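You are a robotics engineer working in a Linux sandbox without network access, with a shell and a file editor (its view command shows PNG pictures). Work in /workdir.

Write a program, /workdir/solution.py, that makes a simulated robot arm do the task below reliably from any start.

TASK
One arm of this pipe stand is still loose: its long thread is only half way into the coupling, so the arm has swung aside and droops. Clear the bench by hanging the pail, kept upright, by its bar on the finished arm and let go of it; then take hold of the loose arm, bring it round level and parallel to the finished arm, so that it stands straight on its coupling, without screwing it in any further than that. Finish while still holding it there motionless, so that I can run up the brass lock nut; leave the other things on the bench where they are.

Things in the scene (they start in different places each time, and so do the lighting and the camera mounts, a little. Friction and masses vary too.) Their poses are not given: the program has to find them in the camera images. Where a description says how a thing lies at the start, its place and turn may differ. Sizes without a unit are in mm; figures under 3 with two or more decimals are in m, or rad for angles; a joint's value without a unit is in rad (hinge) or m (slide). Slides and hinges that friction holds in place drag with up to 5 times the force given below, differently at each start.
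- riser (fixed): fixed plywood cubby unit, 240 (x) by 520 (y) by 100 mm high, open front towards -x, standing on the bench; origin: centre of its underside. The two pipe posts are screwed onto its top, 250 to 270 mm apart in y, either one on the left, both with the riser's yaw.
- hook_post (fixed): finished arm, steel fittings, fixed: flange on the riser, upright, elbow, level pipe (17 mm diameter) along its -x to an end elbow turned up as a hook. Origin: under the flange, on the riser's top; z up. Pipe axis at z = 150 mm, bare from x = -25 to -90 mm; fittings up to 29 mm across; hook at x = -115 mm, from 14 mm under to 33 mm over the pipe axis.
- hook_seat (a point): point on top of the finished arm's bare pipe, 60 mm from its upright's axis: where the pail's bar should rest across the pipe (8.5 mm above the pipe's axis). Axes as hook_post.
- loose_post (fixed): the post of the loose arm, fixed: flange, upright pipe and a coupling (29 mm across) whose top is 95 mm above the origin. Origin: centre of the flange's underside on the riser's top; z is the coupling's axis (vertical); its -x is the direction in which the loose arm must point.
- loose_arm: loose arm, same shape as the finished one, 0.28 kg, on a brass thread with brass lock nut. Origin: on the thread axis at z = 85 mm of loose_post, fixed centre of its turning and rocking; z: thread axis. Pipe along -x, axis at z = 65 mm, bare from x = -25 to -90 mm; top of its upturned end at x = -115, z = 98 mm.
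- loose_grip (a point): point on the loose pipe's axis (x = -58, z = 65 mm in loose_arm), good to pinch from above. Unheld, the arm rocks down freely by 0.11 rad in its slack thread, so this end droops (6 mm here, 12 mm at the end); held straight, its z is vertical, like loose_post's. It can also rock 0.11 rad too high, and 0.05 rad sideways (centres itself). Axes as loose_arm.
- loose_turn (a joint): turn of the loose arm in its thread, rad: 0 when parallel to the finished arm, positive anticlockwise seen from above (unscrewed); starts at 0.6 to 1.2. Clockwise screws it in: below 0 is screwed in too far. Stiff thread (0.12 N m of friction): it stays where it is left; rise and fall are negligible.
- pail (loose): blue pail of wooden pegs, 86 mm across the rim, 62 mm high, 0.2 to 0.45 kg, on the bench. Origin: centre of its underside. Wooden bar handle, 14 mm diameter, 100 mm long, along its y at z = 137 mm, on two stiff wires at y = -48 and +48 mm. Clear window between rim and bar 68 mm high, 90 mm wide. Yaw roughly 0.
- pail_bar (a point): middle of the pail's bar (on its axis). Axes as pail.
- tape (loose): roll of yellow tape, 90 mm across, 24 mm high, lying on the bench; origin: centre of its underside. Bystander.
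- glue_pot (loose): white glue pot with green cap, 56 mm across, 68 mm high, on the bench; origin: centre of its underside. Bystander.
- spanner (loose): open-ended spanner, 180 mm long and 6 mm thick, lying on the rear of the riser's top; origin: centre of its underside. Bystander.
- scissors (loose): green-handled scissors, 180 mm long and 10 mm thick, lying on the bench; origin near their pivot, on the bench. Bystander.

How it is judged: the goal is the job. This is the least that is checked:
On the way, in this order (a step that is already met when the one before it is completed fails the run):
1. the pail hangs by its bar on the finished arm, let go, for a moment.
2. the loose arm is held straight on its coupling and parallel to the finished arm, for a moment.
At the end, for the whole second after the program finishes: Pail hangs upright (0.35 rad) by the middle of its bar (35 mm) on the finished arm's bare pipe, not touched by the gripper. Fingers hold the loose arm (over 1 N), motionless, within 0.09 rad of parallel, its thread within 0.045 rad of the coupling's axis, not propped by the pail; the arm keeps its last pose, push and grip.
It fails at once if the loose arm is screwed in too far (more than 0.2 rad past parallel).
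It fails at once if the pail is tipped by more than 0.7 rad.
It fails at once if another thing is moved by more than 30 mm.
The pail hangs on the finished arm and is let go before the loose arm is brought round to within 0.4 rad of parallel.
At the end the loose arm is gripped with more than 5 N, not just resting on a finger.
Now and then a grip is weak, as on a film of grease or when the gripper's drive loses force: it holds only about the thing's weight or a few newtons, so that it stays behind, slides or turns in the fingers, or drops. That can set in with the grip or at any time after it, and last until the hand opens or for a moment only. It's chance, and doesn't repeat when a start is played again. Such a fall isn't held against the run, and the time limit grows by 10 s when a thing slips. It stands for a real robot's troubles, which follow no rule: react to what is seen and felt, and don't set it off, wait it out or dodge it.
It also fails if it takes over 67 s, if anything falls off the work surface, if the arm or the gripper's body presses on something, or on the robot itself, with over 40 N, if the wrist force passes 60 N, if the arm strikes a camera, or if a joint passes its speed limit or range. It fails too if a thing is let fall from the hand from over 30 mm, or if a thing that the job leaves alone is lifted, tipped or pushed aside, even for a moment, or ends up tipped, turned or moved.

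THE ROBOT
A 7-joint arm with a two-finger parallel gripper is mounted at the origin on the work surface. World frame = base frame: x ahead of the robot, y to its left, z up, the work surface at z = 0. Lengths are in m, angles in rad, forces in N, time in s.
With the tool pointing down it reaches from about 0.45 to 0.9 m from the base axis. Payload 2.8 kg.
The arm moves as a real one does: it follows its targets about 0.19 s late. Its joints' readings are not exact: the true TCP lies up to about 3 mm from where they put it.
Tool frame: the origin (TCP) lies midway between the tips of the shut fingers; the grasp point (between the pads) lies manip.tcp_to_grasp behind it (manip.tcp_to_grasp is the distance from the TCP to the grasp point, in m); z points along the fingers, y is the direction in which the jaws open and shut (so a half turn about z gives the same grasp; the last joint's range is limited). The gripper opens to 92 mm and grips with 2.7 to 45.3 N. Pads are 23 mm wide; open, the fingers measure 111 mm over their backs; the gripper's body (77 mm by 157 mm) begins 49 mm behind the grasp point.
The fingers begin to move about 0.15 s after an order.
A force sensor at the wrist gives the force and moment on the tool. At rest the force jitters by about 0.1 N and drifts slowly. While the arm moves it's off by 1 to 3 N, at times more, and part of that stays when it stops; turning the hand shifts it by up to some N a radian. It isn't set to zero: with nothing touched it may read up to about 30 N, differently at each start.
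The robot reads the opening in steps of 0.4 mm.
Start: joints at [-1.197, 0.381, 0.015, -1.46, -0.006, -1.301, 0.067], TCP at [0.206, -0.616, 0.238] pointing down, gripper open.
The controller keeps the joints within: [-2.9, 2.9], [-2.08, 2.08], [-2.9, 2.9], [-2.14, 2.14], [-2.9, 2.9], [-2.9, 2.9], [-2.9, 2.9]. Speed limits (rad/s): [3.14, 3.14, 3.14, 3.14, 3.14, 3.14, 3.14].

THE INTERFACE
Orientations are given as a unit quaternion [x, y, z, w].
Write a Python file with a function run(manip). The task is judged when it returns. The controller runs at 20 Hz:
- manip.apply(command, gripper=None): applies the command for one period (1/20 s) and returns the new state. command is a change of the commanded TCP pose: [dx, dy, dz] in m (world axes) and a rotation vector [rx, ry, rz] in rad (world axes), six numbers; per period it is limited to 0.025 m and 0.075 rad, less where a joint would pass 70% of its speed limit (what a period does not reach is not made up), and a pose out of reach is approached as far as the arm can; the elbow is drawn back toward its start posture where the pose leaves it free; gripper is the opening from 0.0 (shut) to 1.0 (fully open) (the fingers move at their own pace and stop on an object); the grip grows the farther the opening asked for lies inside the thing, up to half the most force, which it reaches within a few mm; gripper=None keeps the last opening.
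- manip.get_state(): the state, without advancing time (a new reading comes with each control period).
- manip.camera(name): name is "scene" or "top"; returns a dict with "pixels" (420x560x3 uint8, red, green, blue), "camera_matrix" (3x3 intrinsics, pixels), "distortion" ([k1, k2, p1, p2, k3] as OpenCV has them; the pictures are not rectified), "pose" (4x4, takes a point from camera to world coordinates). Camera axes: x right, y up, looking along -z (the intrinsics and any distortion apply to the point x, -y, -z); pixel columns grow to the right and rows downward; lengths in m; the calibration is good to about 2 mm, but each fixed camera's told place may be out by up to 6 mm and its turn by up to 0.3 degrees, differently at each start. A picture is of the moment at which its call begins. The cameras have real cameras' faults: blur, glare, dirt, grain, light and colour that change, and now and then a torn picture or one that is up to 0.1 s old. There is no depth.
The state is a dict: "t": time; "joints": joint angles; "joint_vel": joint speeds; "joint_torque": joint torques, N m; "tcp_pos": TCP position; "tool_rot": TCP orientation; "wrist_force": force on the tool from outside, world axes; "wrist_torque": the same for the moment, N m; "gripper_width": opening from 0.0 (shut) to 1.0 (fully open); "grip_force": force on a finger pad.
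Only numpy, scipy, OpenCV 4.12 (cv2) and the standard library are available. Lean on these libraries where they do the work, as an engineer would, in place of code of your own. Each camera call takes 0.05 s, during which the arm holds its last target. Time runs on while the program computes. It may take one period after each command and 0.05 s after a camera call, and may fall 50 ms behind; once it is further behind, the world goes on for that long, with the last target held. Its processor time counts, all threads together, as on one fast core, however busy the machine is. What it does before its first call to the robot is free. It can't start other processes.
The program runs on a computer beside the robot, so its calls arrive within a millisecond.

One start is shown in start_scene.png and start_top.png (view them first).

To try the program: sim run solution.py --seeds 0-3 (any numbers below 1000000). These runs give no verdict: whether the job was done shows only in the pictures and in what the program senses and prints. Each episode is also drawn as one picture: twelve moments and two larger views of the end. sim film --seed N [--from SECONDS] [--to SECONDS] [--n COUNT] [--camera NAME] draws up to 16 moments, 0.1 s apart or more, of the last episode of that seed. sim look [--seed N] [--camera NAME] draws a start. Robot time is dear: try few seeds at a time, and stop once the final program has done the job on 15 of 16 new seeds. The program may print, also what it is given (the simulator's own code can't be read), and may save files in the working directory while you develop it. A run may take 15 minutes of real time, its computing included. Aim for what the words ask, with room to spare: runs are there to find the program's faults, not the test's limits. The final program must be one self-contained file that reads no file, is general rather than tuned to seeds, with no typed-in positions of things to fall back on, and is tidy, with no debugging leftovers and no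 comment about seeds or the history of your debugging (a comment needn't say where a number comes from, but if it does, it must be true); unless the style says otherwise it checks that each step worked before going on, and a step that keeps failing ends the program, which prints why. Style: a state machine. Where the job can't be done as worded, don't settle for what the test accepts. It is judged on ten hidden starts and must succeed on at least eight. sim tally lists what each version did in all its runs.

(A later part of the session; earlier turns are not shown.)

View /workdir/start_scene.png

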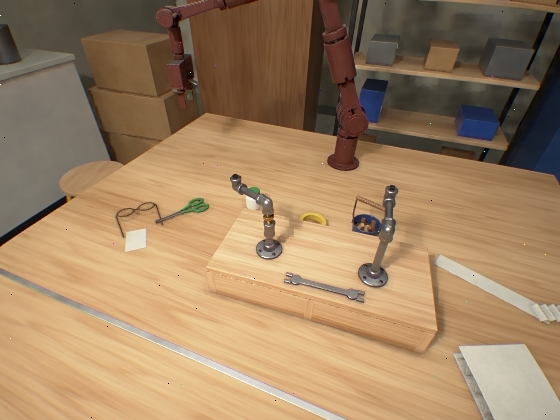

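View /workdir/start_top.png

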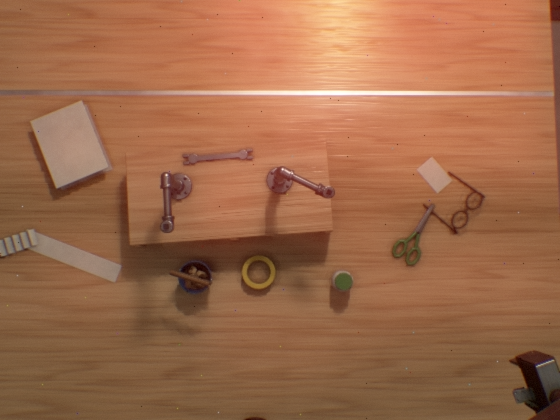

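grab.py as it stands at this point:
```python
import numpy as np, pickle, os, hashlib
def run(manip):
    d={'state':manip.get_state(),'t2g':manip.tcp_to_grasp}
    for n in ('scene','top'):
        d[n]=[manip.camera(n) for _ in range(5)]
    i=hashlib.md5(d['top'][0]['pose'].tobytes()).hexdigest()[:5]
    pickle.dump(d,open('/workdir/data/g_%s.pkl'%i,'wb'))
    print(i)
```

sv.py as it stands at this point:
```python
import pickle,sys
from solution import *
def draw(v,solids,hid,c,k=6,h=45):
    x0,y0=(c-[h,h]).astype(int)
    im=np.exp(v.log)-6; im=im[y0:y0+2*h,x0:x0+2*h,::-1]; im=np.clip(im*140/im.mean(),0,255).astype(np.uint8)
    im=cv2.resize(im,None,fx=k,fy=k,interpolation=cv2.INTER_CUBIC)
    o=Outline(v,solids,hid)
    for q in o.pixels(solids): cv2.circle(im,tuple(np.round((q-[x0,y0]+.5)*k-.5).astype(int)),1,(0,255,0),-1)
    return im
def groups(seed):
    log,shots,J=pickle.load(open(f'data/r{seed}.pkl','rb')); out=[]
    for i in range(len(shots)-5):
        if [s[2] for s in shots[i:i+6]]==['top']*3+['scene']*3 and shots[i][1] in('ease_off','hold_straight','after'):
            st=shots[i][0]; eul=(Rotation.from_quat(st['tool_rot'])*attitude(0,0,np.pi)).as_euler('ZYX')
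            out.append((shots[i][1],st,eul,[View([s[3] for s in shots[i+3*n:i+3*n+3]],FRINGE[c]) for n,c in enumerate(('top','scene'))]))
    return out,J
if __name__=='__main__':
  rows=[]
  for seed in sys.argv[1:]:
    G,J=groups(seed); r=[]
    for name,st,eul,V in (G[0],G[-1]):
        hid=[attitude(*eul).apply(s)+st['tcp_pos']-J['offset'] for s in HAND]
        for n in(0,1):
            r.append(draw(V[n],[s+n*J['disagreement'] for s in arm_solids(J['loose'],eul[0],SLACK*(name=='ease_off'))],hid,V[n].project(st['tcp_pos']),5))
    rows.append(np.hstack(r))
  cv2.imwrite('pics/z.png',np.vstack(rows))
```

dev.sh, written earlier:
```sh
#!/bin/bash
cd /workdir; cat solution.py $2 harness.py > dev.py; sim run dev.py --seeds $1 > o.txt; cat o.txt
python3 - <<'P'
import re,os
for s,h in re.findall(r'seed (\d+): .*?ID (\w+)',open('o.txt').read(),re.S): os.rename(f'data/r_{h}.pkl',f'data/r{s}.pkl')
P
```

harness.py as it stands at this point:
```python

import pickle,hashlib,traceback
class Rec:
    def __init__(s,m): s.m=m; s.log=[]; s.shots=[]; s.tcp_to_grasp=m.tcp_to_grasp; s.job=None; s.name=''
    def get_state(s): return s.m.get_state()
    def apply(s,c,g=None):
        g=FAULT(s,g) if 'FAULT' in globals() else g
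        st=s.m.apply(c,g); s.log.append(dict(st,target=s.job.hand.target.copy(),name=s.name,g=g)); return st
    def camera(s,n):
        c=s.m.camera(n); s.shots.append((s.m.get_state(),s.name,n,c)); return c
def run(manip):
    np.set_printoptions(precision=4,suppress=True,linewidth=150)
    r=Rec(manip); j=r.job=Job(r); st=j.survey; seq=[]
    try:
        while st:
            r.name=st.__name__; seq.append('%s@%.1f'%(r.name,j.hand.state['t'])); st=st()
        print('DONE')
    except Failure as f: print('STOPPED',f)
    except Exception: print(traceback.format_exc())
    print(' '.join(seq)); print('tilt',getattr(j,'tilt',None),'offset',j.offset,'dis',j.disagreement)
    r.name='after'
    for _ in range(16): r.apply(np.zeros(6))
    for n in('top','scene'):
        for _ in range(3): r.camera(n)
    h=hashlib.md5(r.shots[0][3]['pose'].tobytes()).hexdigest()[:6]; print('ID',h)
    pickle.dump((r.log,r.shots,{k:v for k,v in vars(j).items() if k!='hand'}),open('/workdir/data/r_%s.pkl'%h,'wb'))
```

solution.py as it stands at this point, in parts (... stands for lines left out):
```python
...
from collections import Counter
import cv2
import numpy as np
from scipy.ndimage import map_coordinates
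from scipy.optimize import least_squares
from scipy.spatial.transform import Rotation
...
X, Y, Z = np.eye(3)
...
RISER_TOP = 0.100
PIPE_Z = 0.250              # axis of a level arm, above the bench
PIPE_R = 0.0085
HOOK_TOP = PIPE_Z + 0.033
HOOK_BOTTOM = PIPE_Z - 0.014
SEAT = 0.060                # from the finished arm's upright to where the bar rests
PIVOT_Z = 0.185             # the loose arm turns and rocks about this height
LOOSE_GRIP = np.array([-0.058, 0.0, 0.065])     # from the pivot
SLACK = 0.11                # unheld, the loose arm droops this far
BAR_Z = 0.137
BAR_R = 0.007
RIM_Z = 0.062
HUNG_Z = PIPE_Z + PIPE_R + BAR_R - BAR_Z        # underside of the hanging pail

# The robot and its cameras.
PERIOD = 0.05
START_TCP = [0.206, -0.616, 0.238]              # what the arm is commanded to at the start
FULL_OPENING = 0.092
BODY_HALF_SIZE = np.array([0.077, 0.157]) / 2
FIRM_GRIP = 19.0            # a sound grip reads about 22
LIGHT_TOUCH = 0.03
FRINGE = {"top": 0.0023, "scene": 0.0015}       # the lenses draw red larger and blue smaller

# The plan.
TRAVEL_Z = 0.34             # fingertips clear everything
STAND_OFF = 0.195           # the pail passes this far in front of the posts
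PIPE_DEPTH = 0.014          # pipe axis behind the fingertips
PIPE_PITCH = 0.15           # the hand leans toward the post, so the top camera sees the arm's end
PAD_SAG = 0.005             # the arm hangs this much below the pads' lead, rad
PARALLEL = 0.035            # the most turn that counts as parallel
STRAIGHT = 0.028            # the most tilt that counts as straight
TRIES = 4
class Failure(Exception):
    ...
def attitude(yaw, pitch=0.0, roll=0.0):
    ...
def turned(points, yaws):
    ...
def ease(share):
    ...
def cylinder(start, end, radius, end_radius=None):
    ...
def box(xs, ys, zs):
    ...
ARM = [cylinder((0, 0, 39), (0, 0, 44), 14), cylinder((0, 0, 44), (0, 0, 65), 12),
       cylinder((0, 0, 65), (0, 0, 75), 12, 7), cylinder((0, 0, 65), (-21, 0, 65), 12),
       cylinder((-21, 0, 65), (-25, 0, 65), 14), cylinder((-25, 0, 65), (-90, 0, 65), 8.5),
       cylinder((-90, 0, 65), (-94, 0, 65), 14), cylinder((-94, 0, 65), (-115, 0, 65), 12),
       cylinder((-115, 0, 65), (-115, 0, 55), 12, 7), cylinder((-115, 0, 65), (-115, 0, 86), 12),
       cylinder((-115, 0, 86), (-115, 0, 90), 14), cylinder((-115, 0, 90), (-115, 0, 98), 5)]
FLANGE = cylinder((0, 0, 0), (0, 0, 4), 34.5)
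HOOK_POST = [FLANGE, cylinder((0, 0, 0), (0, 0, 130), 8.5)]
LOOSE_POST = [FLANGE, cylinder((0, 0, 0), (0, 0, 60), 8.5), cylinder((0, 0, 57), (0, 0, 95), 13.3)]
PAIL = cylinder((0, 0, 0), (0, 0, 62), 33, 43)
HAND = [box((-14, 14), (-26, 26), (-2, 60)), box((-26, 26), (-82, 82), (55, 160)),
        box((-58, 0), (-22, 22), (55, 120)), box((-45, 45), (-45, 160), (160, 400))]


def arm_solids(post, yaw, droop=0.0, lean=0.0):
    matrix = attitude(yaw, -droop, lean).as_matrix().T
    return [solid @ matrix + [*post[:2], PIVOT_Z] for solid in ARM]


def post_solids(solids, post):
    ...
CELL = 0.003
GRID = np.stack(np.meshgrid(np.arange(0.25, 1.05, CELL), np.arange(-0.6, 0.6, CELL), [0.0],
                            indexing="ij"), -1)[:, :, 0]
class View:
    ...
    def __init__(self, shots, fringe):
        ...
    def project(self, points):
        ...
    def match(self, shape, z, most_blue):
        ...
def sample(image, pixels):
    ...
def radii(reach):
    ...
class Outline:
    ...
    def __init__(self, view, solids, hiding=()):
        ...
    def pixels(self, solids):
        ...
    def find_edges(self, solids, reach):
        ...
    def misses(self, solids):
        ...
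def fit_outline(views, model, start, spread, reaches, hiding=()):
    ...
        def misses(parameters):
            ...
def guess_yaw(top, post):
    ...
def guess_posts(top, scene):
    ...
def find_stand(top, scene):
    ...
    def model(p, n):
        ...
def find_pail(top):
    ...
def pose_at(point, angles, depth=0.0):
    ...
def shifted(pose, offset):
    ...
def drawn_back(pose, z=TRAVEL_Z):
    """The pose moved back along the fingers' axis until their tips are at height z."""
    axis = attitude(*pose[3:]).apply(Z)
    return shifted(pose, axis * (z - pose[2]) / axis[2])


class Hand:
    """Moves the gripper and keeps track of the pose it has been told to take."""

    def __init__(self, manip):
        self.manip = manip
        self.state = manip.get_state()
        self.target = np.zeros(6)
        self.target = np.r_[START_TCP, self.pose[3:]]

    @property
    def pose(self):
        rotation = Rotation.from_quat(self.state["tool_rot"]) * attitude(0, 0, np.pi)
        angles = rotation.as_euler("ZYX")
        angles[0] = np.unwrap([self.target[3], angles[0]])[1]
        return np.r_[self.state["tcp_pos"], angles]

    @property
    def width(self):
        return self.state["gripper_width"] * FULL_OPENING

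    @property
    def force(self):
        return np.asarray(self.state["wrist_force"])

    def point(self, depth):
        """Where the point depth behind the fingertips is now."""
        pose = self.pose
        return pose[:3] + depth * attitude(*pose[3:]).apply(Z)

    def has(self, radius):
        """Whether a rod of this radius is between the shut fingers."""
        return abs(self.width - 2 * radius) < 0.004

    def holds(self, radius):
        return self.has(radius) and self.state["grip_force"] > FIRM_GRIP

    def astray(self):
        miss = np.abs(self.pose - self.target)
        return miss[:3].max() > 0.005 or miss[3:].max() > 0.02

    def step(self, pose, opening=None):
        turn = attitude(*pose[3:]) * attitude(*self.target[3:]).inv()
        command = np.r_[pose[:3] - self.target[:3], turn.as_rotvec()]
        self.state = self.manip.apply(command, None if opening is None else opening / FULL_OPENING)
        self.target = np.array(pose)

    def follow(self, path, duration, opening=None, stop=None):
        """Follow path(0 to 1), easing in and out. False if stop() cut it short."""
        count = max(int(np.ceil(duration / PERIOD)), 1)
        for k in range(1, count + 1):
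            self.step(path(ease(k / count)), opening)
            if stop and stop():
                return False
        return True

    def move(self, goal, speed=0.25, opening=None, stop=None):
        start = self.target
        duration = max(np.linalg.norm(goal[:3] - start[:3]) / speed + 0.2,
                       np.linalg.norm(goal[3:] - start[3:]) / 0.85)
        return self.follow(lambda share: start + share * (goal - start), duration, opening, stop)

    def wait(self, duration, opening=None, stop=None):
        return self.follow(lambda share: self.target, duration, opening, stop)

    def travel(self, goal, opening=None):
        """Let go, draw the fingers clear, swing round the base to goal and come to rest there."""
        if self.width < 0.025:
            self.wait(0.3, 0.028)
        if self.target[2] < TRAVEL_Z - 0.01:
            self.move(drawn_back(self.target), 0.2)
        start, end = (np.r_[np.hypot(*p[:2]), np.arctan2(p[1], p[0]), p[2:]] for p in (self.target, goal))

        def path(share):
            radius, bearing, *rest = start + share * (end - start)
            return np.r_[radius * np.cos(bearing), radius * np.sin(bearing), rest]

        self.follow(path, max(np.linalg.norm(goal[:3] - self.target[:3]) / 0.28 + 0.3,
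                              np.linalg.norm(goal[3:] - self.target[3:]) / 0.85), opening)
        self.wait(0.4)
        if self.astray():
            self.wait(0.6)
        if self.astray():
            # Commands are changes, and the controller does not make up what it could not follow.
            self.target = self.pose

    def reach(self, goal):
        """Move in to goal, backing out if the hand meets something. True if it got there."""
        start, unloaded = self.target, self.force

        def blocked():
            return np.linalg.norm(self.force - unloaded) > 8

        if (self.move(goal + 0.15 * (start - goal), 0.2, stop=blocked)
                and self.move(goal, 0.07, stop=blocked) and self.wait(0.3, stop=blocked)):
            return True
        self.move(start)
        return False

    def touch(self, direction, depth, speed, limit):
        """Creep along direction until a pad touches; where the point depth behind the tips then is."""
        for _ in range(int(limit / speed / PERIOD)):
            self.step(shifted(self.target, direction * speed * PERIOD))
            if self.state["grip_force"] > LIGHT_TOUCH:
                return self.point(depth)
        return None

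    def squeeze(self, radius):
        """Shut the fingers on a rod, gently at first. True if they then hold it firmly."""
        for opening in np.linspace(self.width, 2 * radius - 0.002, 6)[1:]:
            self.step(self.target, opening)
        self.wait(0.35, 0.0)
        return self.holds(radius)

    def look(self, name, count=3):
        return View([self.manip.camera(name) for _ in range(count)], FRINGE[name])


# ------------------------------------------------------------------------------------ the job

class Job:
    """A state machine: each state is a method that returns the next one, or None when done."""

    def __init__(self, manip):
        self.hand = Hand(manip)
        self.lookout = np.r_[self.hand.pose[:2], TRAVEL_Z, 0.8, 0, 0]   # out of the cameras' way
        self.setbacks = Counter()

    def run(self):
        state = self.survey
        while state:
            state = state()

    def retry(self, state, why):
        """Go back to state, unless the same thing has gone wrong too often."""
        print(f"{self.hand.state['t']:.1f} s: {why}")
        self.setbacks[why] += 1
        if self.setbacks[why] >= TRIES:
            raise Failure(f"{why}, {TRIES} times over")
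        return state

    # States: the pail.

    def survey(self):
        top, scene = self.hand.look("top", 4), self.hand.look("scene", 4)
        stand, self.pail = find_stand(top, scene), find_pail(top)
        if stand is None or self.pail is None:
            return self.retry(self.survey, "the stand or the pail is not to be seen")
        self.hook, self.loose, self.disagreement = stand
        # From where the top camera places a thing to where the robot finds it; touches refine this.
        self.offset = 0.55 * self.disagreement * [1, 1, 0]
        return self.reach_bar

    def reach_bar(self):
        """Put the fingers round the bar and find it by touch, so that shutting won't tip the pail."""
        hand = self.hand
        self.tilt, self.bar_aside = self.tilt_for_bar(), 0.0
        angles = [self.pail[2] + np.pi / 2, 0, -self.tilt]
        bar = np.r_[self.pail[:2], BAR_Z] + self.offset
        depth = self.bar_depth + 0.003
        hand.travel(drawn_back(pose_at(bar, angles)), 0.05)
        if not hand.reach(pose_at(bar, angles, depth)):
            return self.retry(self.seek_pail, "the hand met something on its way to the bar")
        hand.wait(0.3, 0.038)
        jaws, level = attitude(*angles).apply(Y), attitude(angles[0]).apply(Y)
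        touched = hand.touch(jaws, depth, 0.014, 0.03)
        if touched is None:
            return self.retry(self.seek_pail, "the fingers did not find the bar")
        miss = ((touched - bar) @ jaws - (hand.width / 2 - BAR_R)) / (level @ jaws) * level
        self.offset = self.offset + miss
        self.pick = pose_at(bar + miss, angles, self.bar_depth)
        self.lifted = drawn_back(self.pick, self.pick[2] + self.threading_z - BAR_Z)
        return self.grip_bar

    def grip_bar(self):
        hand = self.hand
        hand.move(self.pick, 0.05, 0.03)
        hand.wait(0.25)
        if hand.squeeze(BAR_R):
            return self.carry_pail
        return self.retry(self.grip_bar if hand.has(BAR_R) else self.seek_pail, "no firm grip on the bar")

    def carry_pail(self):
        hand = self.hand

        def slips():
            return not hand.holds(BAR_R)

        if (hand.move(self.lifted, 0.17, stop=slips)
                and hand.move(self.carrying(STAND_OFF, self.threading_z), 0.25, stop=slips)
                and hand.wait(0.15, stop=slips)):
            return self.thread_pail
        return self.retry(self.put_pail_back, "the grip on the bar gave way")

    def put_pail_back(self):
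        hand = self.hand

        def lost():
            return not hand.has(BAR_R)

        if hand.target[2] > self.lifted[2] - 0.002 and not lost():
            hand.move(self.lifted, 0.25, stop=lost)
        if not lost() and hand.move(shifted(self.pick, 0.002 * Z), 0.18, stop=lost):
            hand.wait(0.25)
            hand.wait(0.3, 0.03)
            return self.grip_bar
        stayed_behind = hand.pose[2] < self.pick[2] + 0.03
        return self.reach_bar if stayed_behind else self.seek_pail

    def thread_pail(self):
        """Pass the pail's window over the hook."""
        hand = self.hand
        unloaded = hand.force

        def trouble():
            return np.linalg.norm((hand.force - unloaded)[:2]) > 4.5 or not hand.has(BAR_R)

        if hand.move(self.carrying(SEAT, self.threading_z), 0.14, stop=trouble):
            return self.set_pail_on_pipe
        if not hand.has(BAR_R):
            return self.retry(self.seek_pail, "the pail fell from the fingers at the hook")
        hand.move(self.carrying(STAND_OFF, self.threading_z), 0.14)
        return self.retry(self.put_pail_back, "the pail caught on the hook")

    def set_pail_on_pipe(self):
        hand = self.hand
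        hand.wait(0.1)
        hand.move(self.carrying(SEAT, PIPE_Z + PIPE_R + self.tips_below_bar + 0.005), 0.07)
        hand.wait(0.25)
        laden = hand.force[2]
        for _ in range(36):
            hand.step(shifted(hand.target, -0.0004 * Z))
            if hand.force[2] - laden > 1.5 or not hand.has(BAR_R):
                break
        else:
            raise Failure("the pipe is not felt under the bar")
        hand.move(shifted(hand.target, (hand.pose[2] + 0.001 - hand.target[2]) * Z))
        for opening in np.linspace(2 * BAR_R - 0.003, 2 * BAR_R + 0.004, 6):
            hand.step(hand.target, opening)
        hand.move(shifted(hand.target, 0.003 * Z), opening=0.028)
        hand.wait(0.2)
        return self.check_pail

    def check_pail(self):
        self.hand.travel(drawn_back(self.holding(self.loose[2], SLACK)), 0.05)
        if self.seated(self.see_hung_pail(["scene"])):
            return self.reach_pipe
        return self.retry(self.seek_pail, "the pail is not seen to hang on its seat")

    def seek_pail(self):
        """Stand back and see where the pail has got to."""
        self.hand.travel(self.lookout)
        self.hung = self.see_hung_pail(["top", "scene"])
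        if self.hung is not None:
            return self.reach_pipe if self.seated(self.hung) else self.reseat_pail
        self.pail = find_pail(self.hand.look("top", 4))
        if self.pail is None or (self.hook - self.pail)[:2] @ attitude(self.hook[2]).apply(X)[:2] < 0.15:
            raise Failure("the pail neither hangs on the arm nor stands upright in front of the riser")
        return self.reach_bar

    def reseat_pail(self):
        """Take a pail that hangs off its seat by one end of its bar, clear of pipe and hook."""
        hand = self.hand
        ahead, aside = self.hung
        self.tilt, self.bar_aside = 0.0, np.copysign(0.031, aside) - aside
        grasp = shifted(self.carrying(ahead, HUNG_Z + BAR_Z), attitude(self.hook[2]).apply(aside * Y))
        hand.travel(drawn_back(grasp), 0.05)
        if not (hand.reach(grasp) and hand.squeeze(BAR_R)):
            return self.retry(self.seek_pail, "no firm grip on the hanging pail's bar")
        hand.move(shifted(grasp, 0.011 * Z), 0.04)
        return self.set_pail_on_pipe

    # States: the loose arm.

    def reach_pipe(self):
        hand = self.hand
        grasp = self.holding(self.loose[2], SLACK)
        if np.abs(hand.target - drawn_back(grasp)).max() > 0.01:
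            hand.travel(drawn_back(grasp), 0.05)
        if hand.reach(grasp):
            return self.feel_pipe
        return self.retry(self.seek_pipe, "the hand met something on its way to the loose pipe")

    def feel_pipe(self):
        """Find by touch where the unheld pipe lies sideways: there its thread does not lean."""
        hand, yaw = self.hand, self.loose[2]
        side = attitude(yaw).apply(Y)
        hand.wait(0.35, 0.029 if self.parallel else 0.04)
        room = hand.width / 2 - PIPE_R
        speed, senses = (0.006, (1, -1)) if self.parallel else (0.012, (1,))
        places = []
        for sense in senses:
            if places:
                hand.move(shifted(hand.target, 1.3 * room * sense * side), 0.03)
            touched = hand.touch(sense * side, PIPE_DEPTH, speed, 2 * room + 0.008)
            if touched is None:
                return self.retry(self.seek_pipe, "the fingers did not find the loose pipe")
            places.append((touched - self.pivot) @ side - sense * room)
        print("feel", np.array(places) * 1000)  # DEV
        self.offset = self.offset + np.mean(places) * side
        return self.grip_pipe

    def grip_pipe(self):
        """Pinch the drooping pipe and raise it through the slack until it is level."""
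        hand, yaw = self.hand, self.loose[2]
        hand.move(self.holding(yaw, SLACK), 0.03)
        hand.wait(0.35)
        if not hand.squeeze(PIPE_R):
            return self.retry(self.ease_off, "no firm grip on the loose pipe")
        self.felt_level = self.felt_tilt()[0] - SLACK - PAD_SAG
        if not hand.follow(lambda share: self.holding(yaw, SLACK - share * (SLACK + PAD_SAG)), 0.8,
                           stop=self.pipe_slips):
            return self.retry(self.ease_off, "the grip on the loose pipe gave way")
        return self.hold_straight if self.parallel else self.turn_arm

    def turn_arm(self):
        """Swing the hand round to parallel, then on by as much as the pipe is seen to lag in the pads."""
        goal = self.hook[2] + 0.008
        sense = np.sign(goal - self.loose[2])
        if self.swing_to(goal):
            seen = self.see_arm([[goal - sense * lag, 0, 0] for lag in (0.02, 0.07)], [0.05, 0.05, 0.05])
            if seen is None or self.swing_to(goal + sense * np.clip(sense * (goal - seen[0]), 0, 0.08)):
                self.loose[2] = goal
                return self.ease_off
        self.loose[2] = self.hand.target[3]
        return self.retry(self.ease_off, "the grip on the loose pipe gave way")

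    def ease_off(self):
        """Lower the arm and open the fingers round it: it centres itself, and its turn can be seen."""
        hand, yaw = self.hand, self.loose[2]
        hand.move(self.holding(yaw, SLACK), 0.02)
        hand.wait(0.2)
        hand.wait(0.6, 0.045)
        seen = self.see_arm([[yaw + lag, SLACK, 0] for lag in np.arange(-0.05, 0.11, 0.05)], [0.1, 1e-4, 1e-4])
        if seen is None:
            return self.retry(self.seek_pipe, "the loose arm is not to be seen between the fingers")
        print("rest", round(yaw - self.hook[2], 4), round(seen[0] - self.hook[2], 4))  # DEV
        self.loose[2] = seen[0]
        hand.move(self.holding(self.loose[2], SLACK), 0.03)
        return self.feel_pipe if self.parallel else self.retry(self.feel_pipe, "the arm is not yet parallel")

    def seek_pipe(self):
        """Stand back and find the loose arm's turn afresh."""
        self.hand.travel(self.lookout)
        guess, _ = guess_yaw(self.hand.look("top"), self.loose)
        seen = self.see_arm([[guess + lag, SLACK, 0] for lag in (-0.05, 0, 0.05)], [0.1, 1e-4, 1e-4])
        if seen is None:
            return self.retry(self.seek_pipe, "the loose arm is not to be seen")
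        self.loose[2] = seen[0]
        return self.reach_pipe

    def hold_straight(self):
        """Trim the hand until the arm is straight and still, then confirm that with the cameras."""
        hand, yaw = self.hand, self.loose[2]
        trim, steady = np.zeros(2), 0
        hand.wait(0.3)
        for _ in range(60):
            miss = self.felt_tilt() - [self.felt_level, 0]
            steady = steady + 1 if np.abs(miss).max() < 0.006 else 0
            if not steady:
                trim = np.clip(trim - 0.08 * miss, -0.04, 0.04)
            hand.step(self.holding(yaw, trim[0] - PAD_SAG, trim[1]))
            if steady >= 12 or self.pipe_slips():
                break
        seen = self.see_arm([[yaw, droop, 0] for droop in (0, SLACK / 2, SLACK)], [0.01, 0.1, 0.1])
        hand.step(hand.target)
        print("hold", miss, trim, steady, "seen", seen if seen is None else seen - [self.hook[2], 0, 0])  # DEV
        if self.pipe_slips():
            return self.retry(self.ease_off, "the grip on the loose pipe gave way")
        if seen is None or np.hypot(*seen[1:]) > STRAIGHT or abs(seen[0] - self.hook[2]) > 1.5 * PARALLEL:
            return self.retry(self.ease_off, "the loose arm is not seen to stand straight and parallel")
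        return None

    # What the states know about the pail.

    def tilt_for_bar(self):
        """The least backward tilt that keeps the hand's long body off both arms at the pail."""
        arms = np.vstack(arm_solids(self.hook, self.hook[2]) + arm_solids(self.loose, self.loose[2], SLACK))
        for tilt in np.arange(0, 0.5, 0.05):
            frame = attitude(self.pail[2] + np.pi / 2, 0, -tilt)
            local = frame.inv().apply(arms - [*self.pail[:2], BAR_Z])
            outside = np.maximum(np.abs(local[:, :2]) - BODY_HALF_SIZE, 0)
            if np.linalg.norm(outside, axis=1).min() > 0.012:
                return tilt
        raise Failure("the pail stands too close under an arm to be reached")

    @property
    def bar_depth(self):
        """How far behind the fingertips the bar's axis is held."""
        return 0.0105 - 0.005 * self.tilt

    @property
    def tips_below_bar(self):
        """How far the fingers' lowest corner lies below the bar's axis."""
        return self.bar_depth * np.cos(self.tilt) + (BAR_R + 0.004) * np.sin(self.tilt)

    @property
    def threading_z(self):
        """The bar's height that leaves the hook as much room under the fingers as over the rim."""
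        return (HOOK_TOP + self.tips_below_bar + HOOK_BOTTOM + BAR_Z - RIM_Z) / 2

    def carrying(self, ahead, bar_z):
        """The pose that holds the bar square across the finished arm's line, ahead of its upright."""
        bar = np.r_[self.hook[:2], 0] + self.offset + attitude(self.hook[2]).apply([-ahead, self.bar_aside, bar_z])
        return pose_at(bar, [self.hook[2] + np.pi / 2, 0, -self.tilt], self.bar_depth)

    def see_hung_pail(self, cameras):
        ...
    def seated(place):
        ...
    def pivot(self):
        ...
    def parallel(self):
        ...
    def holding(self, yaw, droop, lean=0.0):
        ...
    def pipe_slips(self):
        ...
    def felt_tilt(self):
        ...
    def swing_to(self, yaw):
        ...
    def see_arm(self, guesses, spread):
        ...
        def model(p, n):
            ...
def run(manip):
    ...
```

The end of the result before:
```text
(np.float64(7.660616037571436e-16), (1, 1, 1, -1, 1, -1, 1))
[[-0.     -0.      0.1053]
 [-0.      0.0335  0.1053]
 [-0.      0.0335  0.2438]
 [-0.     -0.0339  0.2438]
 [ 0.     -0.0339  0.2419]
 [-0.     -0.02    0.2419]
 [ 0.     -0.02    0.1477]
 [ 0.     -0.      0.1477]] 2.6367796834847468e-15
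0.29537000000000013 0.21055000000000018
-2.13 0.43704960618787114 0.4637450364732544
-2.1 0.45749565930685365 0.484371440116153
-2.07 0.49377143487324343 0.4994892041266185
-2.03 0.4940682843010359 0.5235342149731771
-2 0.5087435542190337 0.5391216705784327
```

```bash
cd /workdir; python3 - <<'E'
s=open('solution.py').read()
def rep(a,b):
    global s
    assert s.count(a)==1,a
    s=s.replace(a,b)
rep("BODY_HALF_SIZE = np.array([0.077, 0.157]) / 2\n","""SHOULDER_Z = 0.21
WRIST_TO_TCP = 0.295
WRIST_NEAREST = 0.485       # to the shoulder, with 20 mm to spare before the elbow's stop
""")
rep("box((-14, 14), (-26, 26), (-2, 60)), box((-26, 26), (-82, 82), (55, 160)),\n        box((-58, 0), (-22, 22), (55, 120)), box((-45, 45), (-45, 160), (160, 400))]",
"box((-14, 14), (-26, 26), (-2, 60)), box((-26, 26), (-82, 82), (55, 160)),\n        box((-58, 0), (-22, 22), (55, 120)), box((-45, 45), (-45, 160), (160, 400))]\nHAND_BODY = HAND[1:3]")
a=s.index("    def tilt_for_bar"); b=s.index("    @property\n    def threading_z")
s=s[:a]+'''    def slant_for_bar(self):
        """The least slant of the hand that reaches the bar and keeps the hand's body off both arms."""
        arms = np.vstack(arm_solids(self.hook, self.hook[2]) + arm_solids(self.loose, self.loose[2], SLACK))
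        bar = np.r_[self.pail[:2], BAR_Z]
        slants = [(forward, sideways) for forward in np.arange(-4, 7) / 20 for sideways in np.arange(-11, 12) / 20]
        for slant in sorted(slants, key=np.linalg.norm):
            frame = attitude(self.pail[2] + np.pi / 2) * Rotation.from_euler("XY", slant)
            wrist = bar + self.offset + (WRIST_TO_TCP - 0.01) * frame.apply(Z)
            if np.linalg.norm(wrist - SHOULDER_Z * Z) < WRIST_NEAREST:
                continue
            local = frame.inv().apply(arms - bar)
            beside = [(local - np.clip(local, part.min(0), part.max(0)))[:, :2] for part in HAND_BODY]
            if np.linalg.norm(beside, axis=2).min() > 0.011:
                return Rotation.from_euler("XY", slant)
        raise Failure("the pail stands where the hand cannot get at its bar")

    def across_bar(self, yaw):
        """The hand's angles for pinching the bar of a pail that has this yaw."""
        return self.slant.as_euler("ZYX") + [yaw + np.pi / 2, 0, 0]

    @property
    def bar_depth(self):
        """How far behind the fingertips the bar's axis is held."""
        return 0.0105 - 0.004 * self.slant.magnitude()

    @property
    def tips_below_bar(self):
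        """How far the fingers' lowest corner lies below the bar's axis."""
        return np.abs(self.slant.as_matrix()[2]) @ [0.0115, BAR_R + 0.004, self.bar_depth]

'''+s[b:]
rep("pose_at(bar, [self.hook[2] + np.pi / 2, 0, -self.tilt], self.bar_depth)","pose_at(bar, self.across_bar(self.hook[2]), self.bar_depth)")
rep('''        self.tilt, self.bar_aside = self.tilt_for_bar(), 0.0
        angles = [self.pail[2] + np.pi / 2, 0, -self.tilt]
''','''        self.slant, self.bar_aside = self.slant_for_bar(), 0.0
        angles = self.across_bar(self.pail[2])
''')
rep("attitude(angles[0]).apply(Y)","-attitude(self.pail[2]).apply(X)")
rep("self.tilt, self.bar_aside = 0.0, np","self.slant, self.bar_aside = Rotation.identity(), np")
rep('''                and self.move(goal, 0.07, stop=blocked) and self.wait(0.3, stop=blocked)):''','''                and self.move(goal, 0.07, stop=blocked) and self.wait(0.3, stop=blocked)
                and (not self.astray() or self.wait(0.5) and not self.astray())):''')
open('solution.py','w').write(s)
E
sed -i "s/getattr(j,'tilt',None)/j.slant.as_euler('XYZ')/" harness.py
cat > t7.py <<'E'
from solution import *
import time
rng=np.random.default_rng(0); out=[];fail=0
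for k in range(1500):
    j=Job.__new__(Job); yaw=rng.uniform(-.12,.12); c=np.array([rng.uniform(.63,.71),rng.uniform(-.09,.09),0]); sg=rng.choice([-1,1]); R=attitude(yaw)
    j.hook=np.r_[(c+R.apply([0,.13*sg,0]))[:2],yaw]; j.loose=np.r_[(c-R.apply([0,.13*sg,0]))[:2],yaw+rng.uniform(.6,1.2)]; j.offset=np.zeros(3)
    j.pail=np.r_[(c+R.apply([rng.uniform(-.26,-.18),rng.uniform(-.22,.22),0]))[:2],rng.uniform(-.5,.5)]
    try: out.append(j.slant_for_bar().as_euler('XYZ'))
    except Failure: fail+=1; print(j.hook,j.pail)
out=np.array(out); m=np.linalg.norm(out,axis=1); print(fail,[(t,np.mean(m>t).round(3)) for t in(0.01,.1,.2,.3,.4,.5)],out.min(0),out.max(0))
E
python3 t7.py
cat > f_tilt.py <<'E'
Job.slant_for_bar=lambda self:Rotation.from_euler("XY",[.1,.45])
E
cat > f_tilt2.py <<'E'
Job.slant_for_bar=lambda self:Rotation.from_euler("XY",[-.2,-.4])
E
sed -i 's/ahead<0.128/ahead<0.145/' f_drop.py
./dev.sh 12 f_tilt.py; ./dev.sh 1 f_tilt2.py;  ./dev.sh 4 f_drop.py
```

```text
0 [(0.01, np.float64(0.317)), (0.1, np.float64(0.135)), (0.2, np.float64(0.038)), (0.3, np.float64(0.02)), (0.4, np.float64(0.007)), (0.5, np.float64(0.001))] [-2.00000000e-01 -5.50000000e-01 -2.77555756e-17] [2.00000000e-01 4.50000000e-01 2.77555756e-17]
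seed 12: ran (40.97 s, 0.42 s of it while the program computed)
  peaks (forces smoothed over 0.04 s; joint_speed as a share of its limit): {'wrist_N': 7.78, 'joint_speed': 0.18}
  printed:
    pail scene [ 0.0628 -0.    ] 0.95
    feel [-4.1277]
    arm [([0.027, 0.002, 0.021], 0.98), ([0.027, 0.002, 0.021], 0.98)]
    arm [([-0.034, 0.11, 0.0], 0.67), ([0.026, 0.11, 0.0], 0.95), ([0.026, 0.11, 0.0], 0.96), ([0.064, 0.11, 0.0], 0.68)]
    rest 0.008 0.0263
    feel [1.2657 1.9314]
    arm [([0.012, 0.012, 0.007], 0.98), ([0.012, 0.012, 0.007], 0.98), ([0.01, 0.015, 0.01], 0.97)]
    hold [0.0039 0.0003] [-0.0022  0.    ] 12 seen [0.0121 0.0123 0.0072]
    DONE
    survey@0.0 reach_bar@0.0 grip_bar@9.5 carry_pail@10.9 thread_pail@13.4 set_pail_on_pipe@14.6 check_pail@17.9 reach_pipe@20.5 feel_pipe@22.1 grip_pipe@23.3 turn_arm@25.8 ease_off@29.3 feel_pipe@31.5 grip_pipe@34.8 hold_straight@37.0
    tilt [0.1  0.45 0.  ] offset [-0.0052 -0.0039  0.    ] dis [-0.0016 -0.0018 -0.0057]
    ID e643cb
seed 12 drawn, picture: /workdir/pics/film_34_12.png
1 run
seed 1: stopped at 6.76 s: the arm or the gripper's body pressed on something with over 40 N (gripper body/arm wrist3 on hook_post_c10) (6.76 s, 0.17 s of it while the program computed)
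  peaks (forces smoothed over 0.04 s; joint_speed as a share of its limit): {'wrist_N': 42.31, 'joint_speed': 0.47}
seed 1 drawn, picture: /workdir/pics/film_35_1.png
1 run
seed 4: ran (41.4 s, 0.5 s of it while the program computed)
  peaks (forces smoothed over 0.04 s; joint_speed as a share of its limit): {'wrist_N': 9.22, 'joint_speed': 0.27}
  printed:
    13.3 s: the pail fell from the fingers at the hook
    pail top [ 0.0646 -0.0009] 0.92
    pail scene [0.0519 0.0009] 0.93
    feel [-1.7437]
    arm [([0.029, -0.011, -0.005], 0.97), ([0.028, -0.011, -0.005], 0.98)]
    arm [([0.001, 0.11, 0.0], 0.99), ([0.0, 0.11, 0.0], 0.99), ([0.001, 0.11, 0.0], 0.98), ([0.046, 0.11, -0.0], 0.7)]
    rest 0.008 0.0008
    feel [-0.1039  0.4454]
    arm [([0.002, -0.007, -0.008], 0.98), ([0.002, -0.007, -0.009], 0.98), ([0.002, -0.006, -0.008], 0.95)]
    hold [ 0.0022 -0.0002] [0. 0.] 12 seen [ 0.0024 -0.0074 -0.0091]
    DONE
    survey@0.0 reach_bar@0.0 grip_bar@8.8 carry_pail@10.2 thread_pail@12.3 seek_pail@13.3 reach_pipe@17.8 feel_pipe@22.4 grip_pipe@23.8 turn_arm@26.3 ease_off@30.0 feel_pipe@32.2 grip_pipe@35.5 hold_straight@37.7
    tilt [-0.  0.  0.] offset [ 0.0018 -0.0009  0.    ] dis [0.0022 0.0006 0.0039]
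    ID 7dcc27
seed 4 drawn, picture: /workdir/pics/film_36_4.png
1 run
```

```bash
cd /workdir; cat > t8.py <<'E'
from solution import *
import pickle
J=pickle.load(open('data/r1.pkl','rb'))[2]
arms=np.vstack(arm_solids(J['hook'],J['hook'][2])); bar=np.r_[J['pail'][:2],BAR_Z]
for sl in([0,0],[-.2,-.4],[0,-.2],[0,.2]):
    local=(attitude(J['pail'][2]+np.pi/2)*Rotation.from_euler('XY',sl)).inv().apply(arms-bar)
    print(sl,[np.linalg.norm((local-np.clip(local,p.min(0),p.max(0)))[:,:2],axis=1).min() for p in HAND_BODY])
E
python3 t8.py
cat solution.py > scan.py; cat >> scan.py <<'E'
def run(manip):
    np.set_printoptions(precision=3,suppress=True)
    j=Job(manip); r=j.survey()
    print(r.__name__,j.hook,j.loose,j.pail,'r=%.3f'%np.hypot(*j.pail[:2]),j.disagreement,'SL',j.slant_for_bar().as_euler('XYZ')[:2])
E
sim run scan.py --seeds 100-139 | grep -v -e peaks -e printed | paste - - | sed 's/ran ([^)]*)//' | cut -c1-190
```

```text
[0, 0] [np.float64(0.02683715581818952), np.float64(0.02036350771496949)]
[-0.2, -0.4] [np.float64(0.0), np.float64(0.04279617471980216)]
[0, -0.2] [np.float64(0.0), np.float64(0.019207834115787435)]
[0, 0.2] [np.float64(0.05019368424329036), np.float64(0.03285114624186429)]
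seed 100: 	    reach_bar [ 0.634 -0.099 -0.115] [0.66  0.155 0.498] [ 0.407 -0.159  0.345] r=0.437 [0.003 0.011 0.004] SL [-0.   -0.05]
seed 101: 	    reach_bar [0.668 0.067 0.024] [ 0.667 -0.185  0.84 ] [ 0.44  -0.229 -0.101] r=0.496 [0.003 0.003 0.001] SL [-0.  0.]
seed 102: 	    reach_bar [ 0.651  0.106 -0.044] [ 0.636 -0.151  0.602] [0.46  0.162 0.096] r=0.488 [-0.014 -0.008 -0.006] SL [-0.  0.]
seed 103: 	    reach_bar [ 0.651 -0.183  0.09 ] [0.626 0.078 1.069] [ 0.44 -0.14 -0.29] r=0.462 [-0.005 -0.017 -0.005] SL [-0.  0.]
seed 104: 	    reach_bar [ 0.662 -0.098 -0.087] [0.688 0.16  0.929] [ 0.403 -0.217 -0.096] r=0.458 [ 0.006  0.001 -0.002] SL [-0.  0.]
seed 105: 	    reach_bar [0.658 0.148 0.003] [ 0.655 -0.112  0.986] [ 0.453 -0.025  0.144] r=0.454 [-0.011 -0.011  0.007] SL [-0.  0.]
seed 106: 	    reach_bar [ 0.662 -0.13  -0.005] [0.658 0.128 1.192] [ 0.442  0.019 -0.258] r=0.442 [-0.002  0.002  0.003] SL [-0.  0.]
seed 107: 	    reach_bar [0.662 0.094 0.054] [ 0.68  -0.172  0.853] [ 0.422 -0.178 -0.241] r=0.458 [ 0.004  0.006 -0.003] SL [-0.  0.]
seed 108: 	    reach_bar [ 0.655  0.189 -0.04 ] [ 0.643 -0.076  0.698] [ 0.439  0.002 -0.398] r=0.439 [-0.006  0.005  0.002] SL [-0.    0.05]
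seed 109: 	    reach_bar [ 0.691 -0.134 -0.044] [0.701 0.134 0.721] [ 0.467 -0.048 -0.183] r=0.470 [ 0.002  0.015 -0.001] SL [-0.  0.]
seed 110: 	    reach_bar [ 0.691 -0.14   0.004] [0.69  0.115 0.799] [ 0.481 -0.137  0.301] r=0.500 [ 0.008  0.002 -0.009] SL [-0.1  0.1]
seed 111: 	    reach_bar [ 0.676 -0.22   0.036] [0.661 0.039 0.684] [ 0.48  -0.226  0.438] r=0.530 [-0.005  0.008 -0.002] SL [-0.    0.15]
seed 112: 	    reach_bar [ 0.641 -0.088 -0.112] [0.673 0.172 0.916] [ 0.42   0.232 -0.058] r=0.480 [ 0.    -0.009 -0.001] SL [-0.  0.]
seed 113: 	    reach_bar [0.659 0.141 0.027] [ 0.669 -0.115  0.846] [0.397 0.197 0.159] r=0.444 [-0.012 -0.002 -0.002] SL [-0.  0.]
seed 114: 	    reach_bar [ 0.682 -0.139  0.043] [0.672 0.116 0.666] [ 0.383 -0.195 -0.093] r=0.430 [0.002 0.012 0.003] SL [0.05 0.  ]
seed 115: 	    reach_bar [0.656 0.163 0.074] [ 0.673 -0.1    0.879] [ 0.399  0.22  -0.378] r=0.456 [ 0.002 -0.007 -0.001] SL [-0.  0.]
seed 116: 	    reach_bar [0.649 0.106 0.108] [ 0.678 -0.151  1.253] [0.456 0.013 0.107] r=0.456 [-0.003 -0.004 -0.005] SL [-0.  0.]
seed 117: 	    reach_bar [ 0.676  0.126 -0.033] [ 0.67  -0.136  0.675] [0.489 0.156 0.368] r=0.513 [-0.003 -0.007  0.   ] SL [-0.  0.]
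seed 118: 	    reach_bar [ 0.677  0.182 -0.068] [ 0.659 -0.086  1.04 ] [ 0.434 -0.031  0.468] r=0.435 [-0.006 -0.005 -0.006] SL [-0.   -0.05]
seed 119: 	    reach_bar [ 0.666 -0.111 -0.085] [0.687 0.157 0.545] [ 0.412  0.216 -0.059] r=0.465 [-0.002 -0.011  0.003] SL [-0.  0.]
seed 120: 	    reach_bar [ 0.657 -0.161  0.034] [0.651 0.099 0.65 ] [ 0.403 -0.228 -0.376] r=0.463 [-0.002  0.006  0.   ] SL [-0.  0.]
seed 121: 	    reach_bar [0.682 0.08  0.017] [ 0.689 -0.172  1.092] [ 0.472 -0.188  0.32 ] r=0.508 [ 0.     0.011 -0.003] SL [-0.  0.]
seed 122: 	    reach_bar [ 0.656 -0.209 -0.07 ] [0.675 0.054 0.767] [0.464 0.235 0.228] r=0.520 [ 0.005  0.003 -0.005] SL [-0.  0.]
seed 123: 	    reach_bar [ 0.703  0.056 -0.074] [ 0.677 -0.203  0.959] [ 0.47  -0.018 -0.379] r=0.470 [-0.007 -0.004  0.001] SL [-0.  0.]
seed 124: 	    reach_bar [ 0.705 -0.152  0.058] [0.688 0.101 1.168] [0.472 0.018 0.616] r=0.472 [-0.013  0.008  0.001] SL [-0.  0.]
seed 125: 	    reach_bar [ 0.69   0.101 -0.079] [ 0.669 -0.152  1.001] [ 0.404 -0.122 -0.254] r=0.422 [-0.001 -0.002 -0.002] SL [ 0.05 -0.05]
seed 126: 	    reach_bar [ 0.682 -0.136  0.118] [0.655 0.122 1.315] [ 0.475 -0.214 -0.305] r=0.521 [-0.003  0.009  0.   ] SL [-0.  0.]
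seed 127: 	    reach_bar [ 0.693 -0.106  0.096] [0.668 0.148 1.193] [ 0.407  0.178 -0.349] r=0.444 [-0.009 -0.004  0.   ] SL [-0.  0.]
seed 128: 	    reach_bar [ 0.658 -0.107 -0.018] [0.668 0.151 1.115] [0.46  0.146 0.525] r=0.483 [-0.004  0.004 -0.004] SL [-0.  0.]
seed 129: 	    reach_bar [0.679 0.116 0.094] [ 0.702 -0.138  0.974] [ 0.389  0.264 -0.067] r=0.470 [ 0.    -0.006 -0.003] SL [-0.  0.]
seed 130: stopped at 0.40 s: the program stopped with an error, or used up its computing time (0.4 s)	    Traceback (most recent call last):
      File "/workdir/scan.py", line 805, in run	        print(r.__name__,j.hook,j.loose,j.pail,'r=%.3f'%np.hypot(*j.pail[:2]),j.disagreement,'SL',j.slant_for_bar().as_euler('XYZ')[:2])
                         ^^^^^^	    AttributeError: 'Job' object has no attribute 'hook'
    0.0 s: the stand or the pail is not to be seen	seed 131: 
    reach_bar [ 0.677 -0.146 -0.08 ] [0.703 0.111 0.526] [ 0.452  0.241 -0.153] r=0.512 [ 0.005  0.003 -0.005] SL [-0.  0.]	seed 132: 
    reach_bar [ 0.672 -0.074  0.093] [0.65  0.18  0.979] [0.438 0.024 0.293] r=0.439 [-0.006 -0.    -0.001] SL [-0.   -0.05]	seed 133: 
    reach_bar [0.66  0.093 0.02 ] [ 0.665 -0.171  1.013] [0.416 0.15  0.164] r=0.442 [-0.003 -0.001 -0.005] SL [-0.  0.]	seed 134: 
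    reach_bar [ 0.678 -0.092  0.064] [0.66  0.162 1.139] [ 0.434 -0.039 -0.371] r=0.436 [-0.005  0.007 -0.003] SL [-0.    0.05]	seed 135: 
    reach_bar [ 0.65  -0.127  0.121] [0.624 0.136 1.066] [ 0.453 -0.147  0.224] r=0.476 [ 0.     0.007 -0.002] SL [0.15 0.3 ]	seed 136: 
    reach_bar [ 0.683  0.062 -0.028] [ 0.681 -0.201  0.896] [ 0.475 -0.202  0.277] r=0.516 [-0.004 -0.007 -0.003] SL [-0.  0.]	seed 137: 
    reach_bar [ 0.681 -0.104  0.026] [0.669 0.156 1.081] [ 0.407 -0.209  0.383] r=0.457 [-0.003 -0.006 -0.002] SL [-0.  0.]	seed 138: 
    reach_bar [0.668 0.177 0.108] [ 0.703 -0.081  0.818] [ 0.432 -0.133  0.12 ] r=0.452 [-0.007  0.001 -0.001] SL [-0.  0.]	seed 139: 
    reach_bar [ 0.709  0.111 -0.103] [ 0.683 -0.154  0.513] [ 0.414  0.145 -0.564] r=0.439 [-0.005  0.006  0.003] SL [-0.  0.]	40 run
```

```bash
cd /workdir; wc -l solution.py; for s in 130 103 124 139; do sim run grab.py --seeds $s >o.txt; mv data/g_*.pkl data/s$s.pkl; done
cat > t9.py <<'E'
from sv import *
import solution
np.set_printoptions(precision=3,suppress=True,linewidth=150)
of=solution.fit_outline
def fo(*a,**k):
    r=of(*a,**k); print('   fit',np.array(a[2]),r); return r
solution.fit_outline=fo
rows=[]
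for i in sys.argv[1:]:
    d=pickle.load(open(f'data/s{i}.pkl','rb')); top,scene=[View(d[n][:4],FRINGE[n]) for n in('top','scene')]
    print(i); st=find_stand(top,scene); pl=find_pail(top); print(st,pl,top.match(np.abs(radii(0.054) - 0.039) < 0.005, RIM_Z - 0.008, 0.8).max())
    r=[]
    for v,im in((top,np.exp(top.log)),(top,100+250*top.blue),(scene,np.exp(scene.log))):
        im=im[130:330,130:430]; im=np.clip(im*130/im.mean(),0,255).astype(np.uint8); im=cv2.cvtColor(im,cv2.COLOR_GRAY2BGR) if im.ndim==2 else im[...,::-1]
        im=cv2.resize(im,None,fx=2,fy=2,interpolation=cv2.INTER_CUBIC)
        if pl is not None:
            q=(v.project(attitude(pl[2]).apply([[0,-.05,BAR_Z],[0,.05,BAR_Z]])+[*pl[:2],0])-130+.5)*2
            cv2.line(im,tuple(q[0].astype(int)),tuple(q[1].astype(int)),(255,255,0))
        r.append(im)
    rows.append(np.hstack(r))
cv2.imwrite('pics/z.png',np.vstack(rows))
E
python3 t9.py 130 103 124 139
```

View /workdir/pics/z.png

```text
801 solution.py
130
   fit [ 0.637 -0.177 -0.02   0.64   0.078  0.88   0.     0.     0.   ] (array([ 0.635, -0.178, -0.019,  0.639,  0.077,  0.863, -0.005, -0.004,  0.002]), np.float64(0.911062906724512))
   fit [0.481 0.051] (array([0.482, 0.05 ]), np.float64(0.5119047619047619))
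(array([ 0.635, -0.178, -0.019]), array([0.639, 0.077, 0.863]), array([-0.005, -0.004,  0.002])) [ 0.482  0.05  -0.259] 0.42715827
103
   fit [ 0.652 -0.186  0.07   0.628  0.075  1.03   0.     0.     0.   ] (array([ 0.651, -0.183,  0.091,  0.626,  0.078,  1.07 , -0.005, -0.017, -0.005]), np.float64(0.9005291005291005))
   fit [ 0.439 -0.141] (array([ 0.44, -0.14]), np.float64(0.9186046511627907))
(array([ 0.651, -0.183,  0.091]), array([0.626, 0.078, 1.07 ]), array([-0.005, -0.017, -0.005])) [ 0.44 -0.14 -0.29] 0.6806706
124
   fit [ 0.703 -0.153  0.04   0.688  0.102  1.18   0.     0.     0.   ] (array([ 0.705, -0.152,  0.058,  0.688,  0.1  ,  1.169, -0.013,  0.008,  0.001]), np.float64(0.9100310237849017))
   fit [0.472 0.018] (array([0.472, 0.018]), np.float64(0.8837209302325582))
(array([ 0.705, -0.152,  0.058]), array([0.688, 0.1  , 1.169]), array([-0.013,  0.008,  0.001])) [0.472 0.018 0.616] 0.81320244
139
   fit [ 0.712  0.114 -0.08   0.682 -0.153  0.52   0.     0.     0.   ] (array([ 0.709,  0.111, -0.103,  0.683, -0.154,  0.513, -0.005,  0.006,  0.003]), np.float64(0.8815513626834381))
   fit [0.415 0.147] (array([0.414, 0.145]), np.float64(0.8470588235294118))
(array([ 0.709,  0.111, -0.103]), array([ 0.683, -0.154,  0.513]), array([-0.005,  0.006,  0.003])) [ 0.414  0.145 -0.564] 0.74266404
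```

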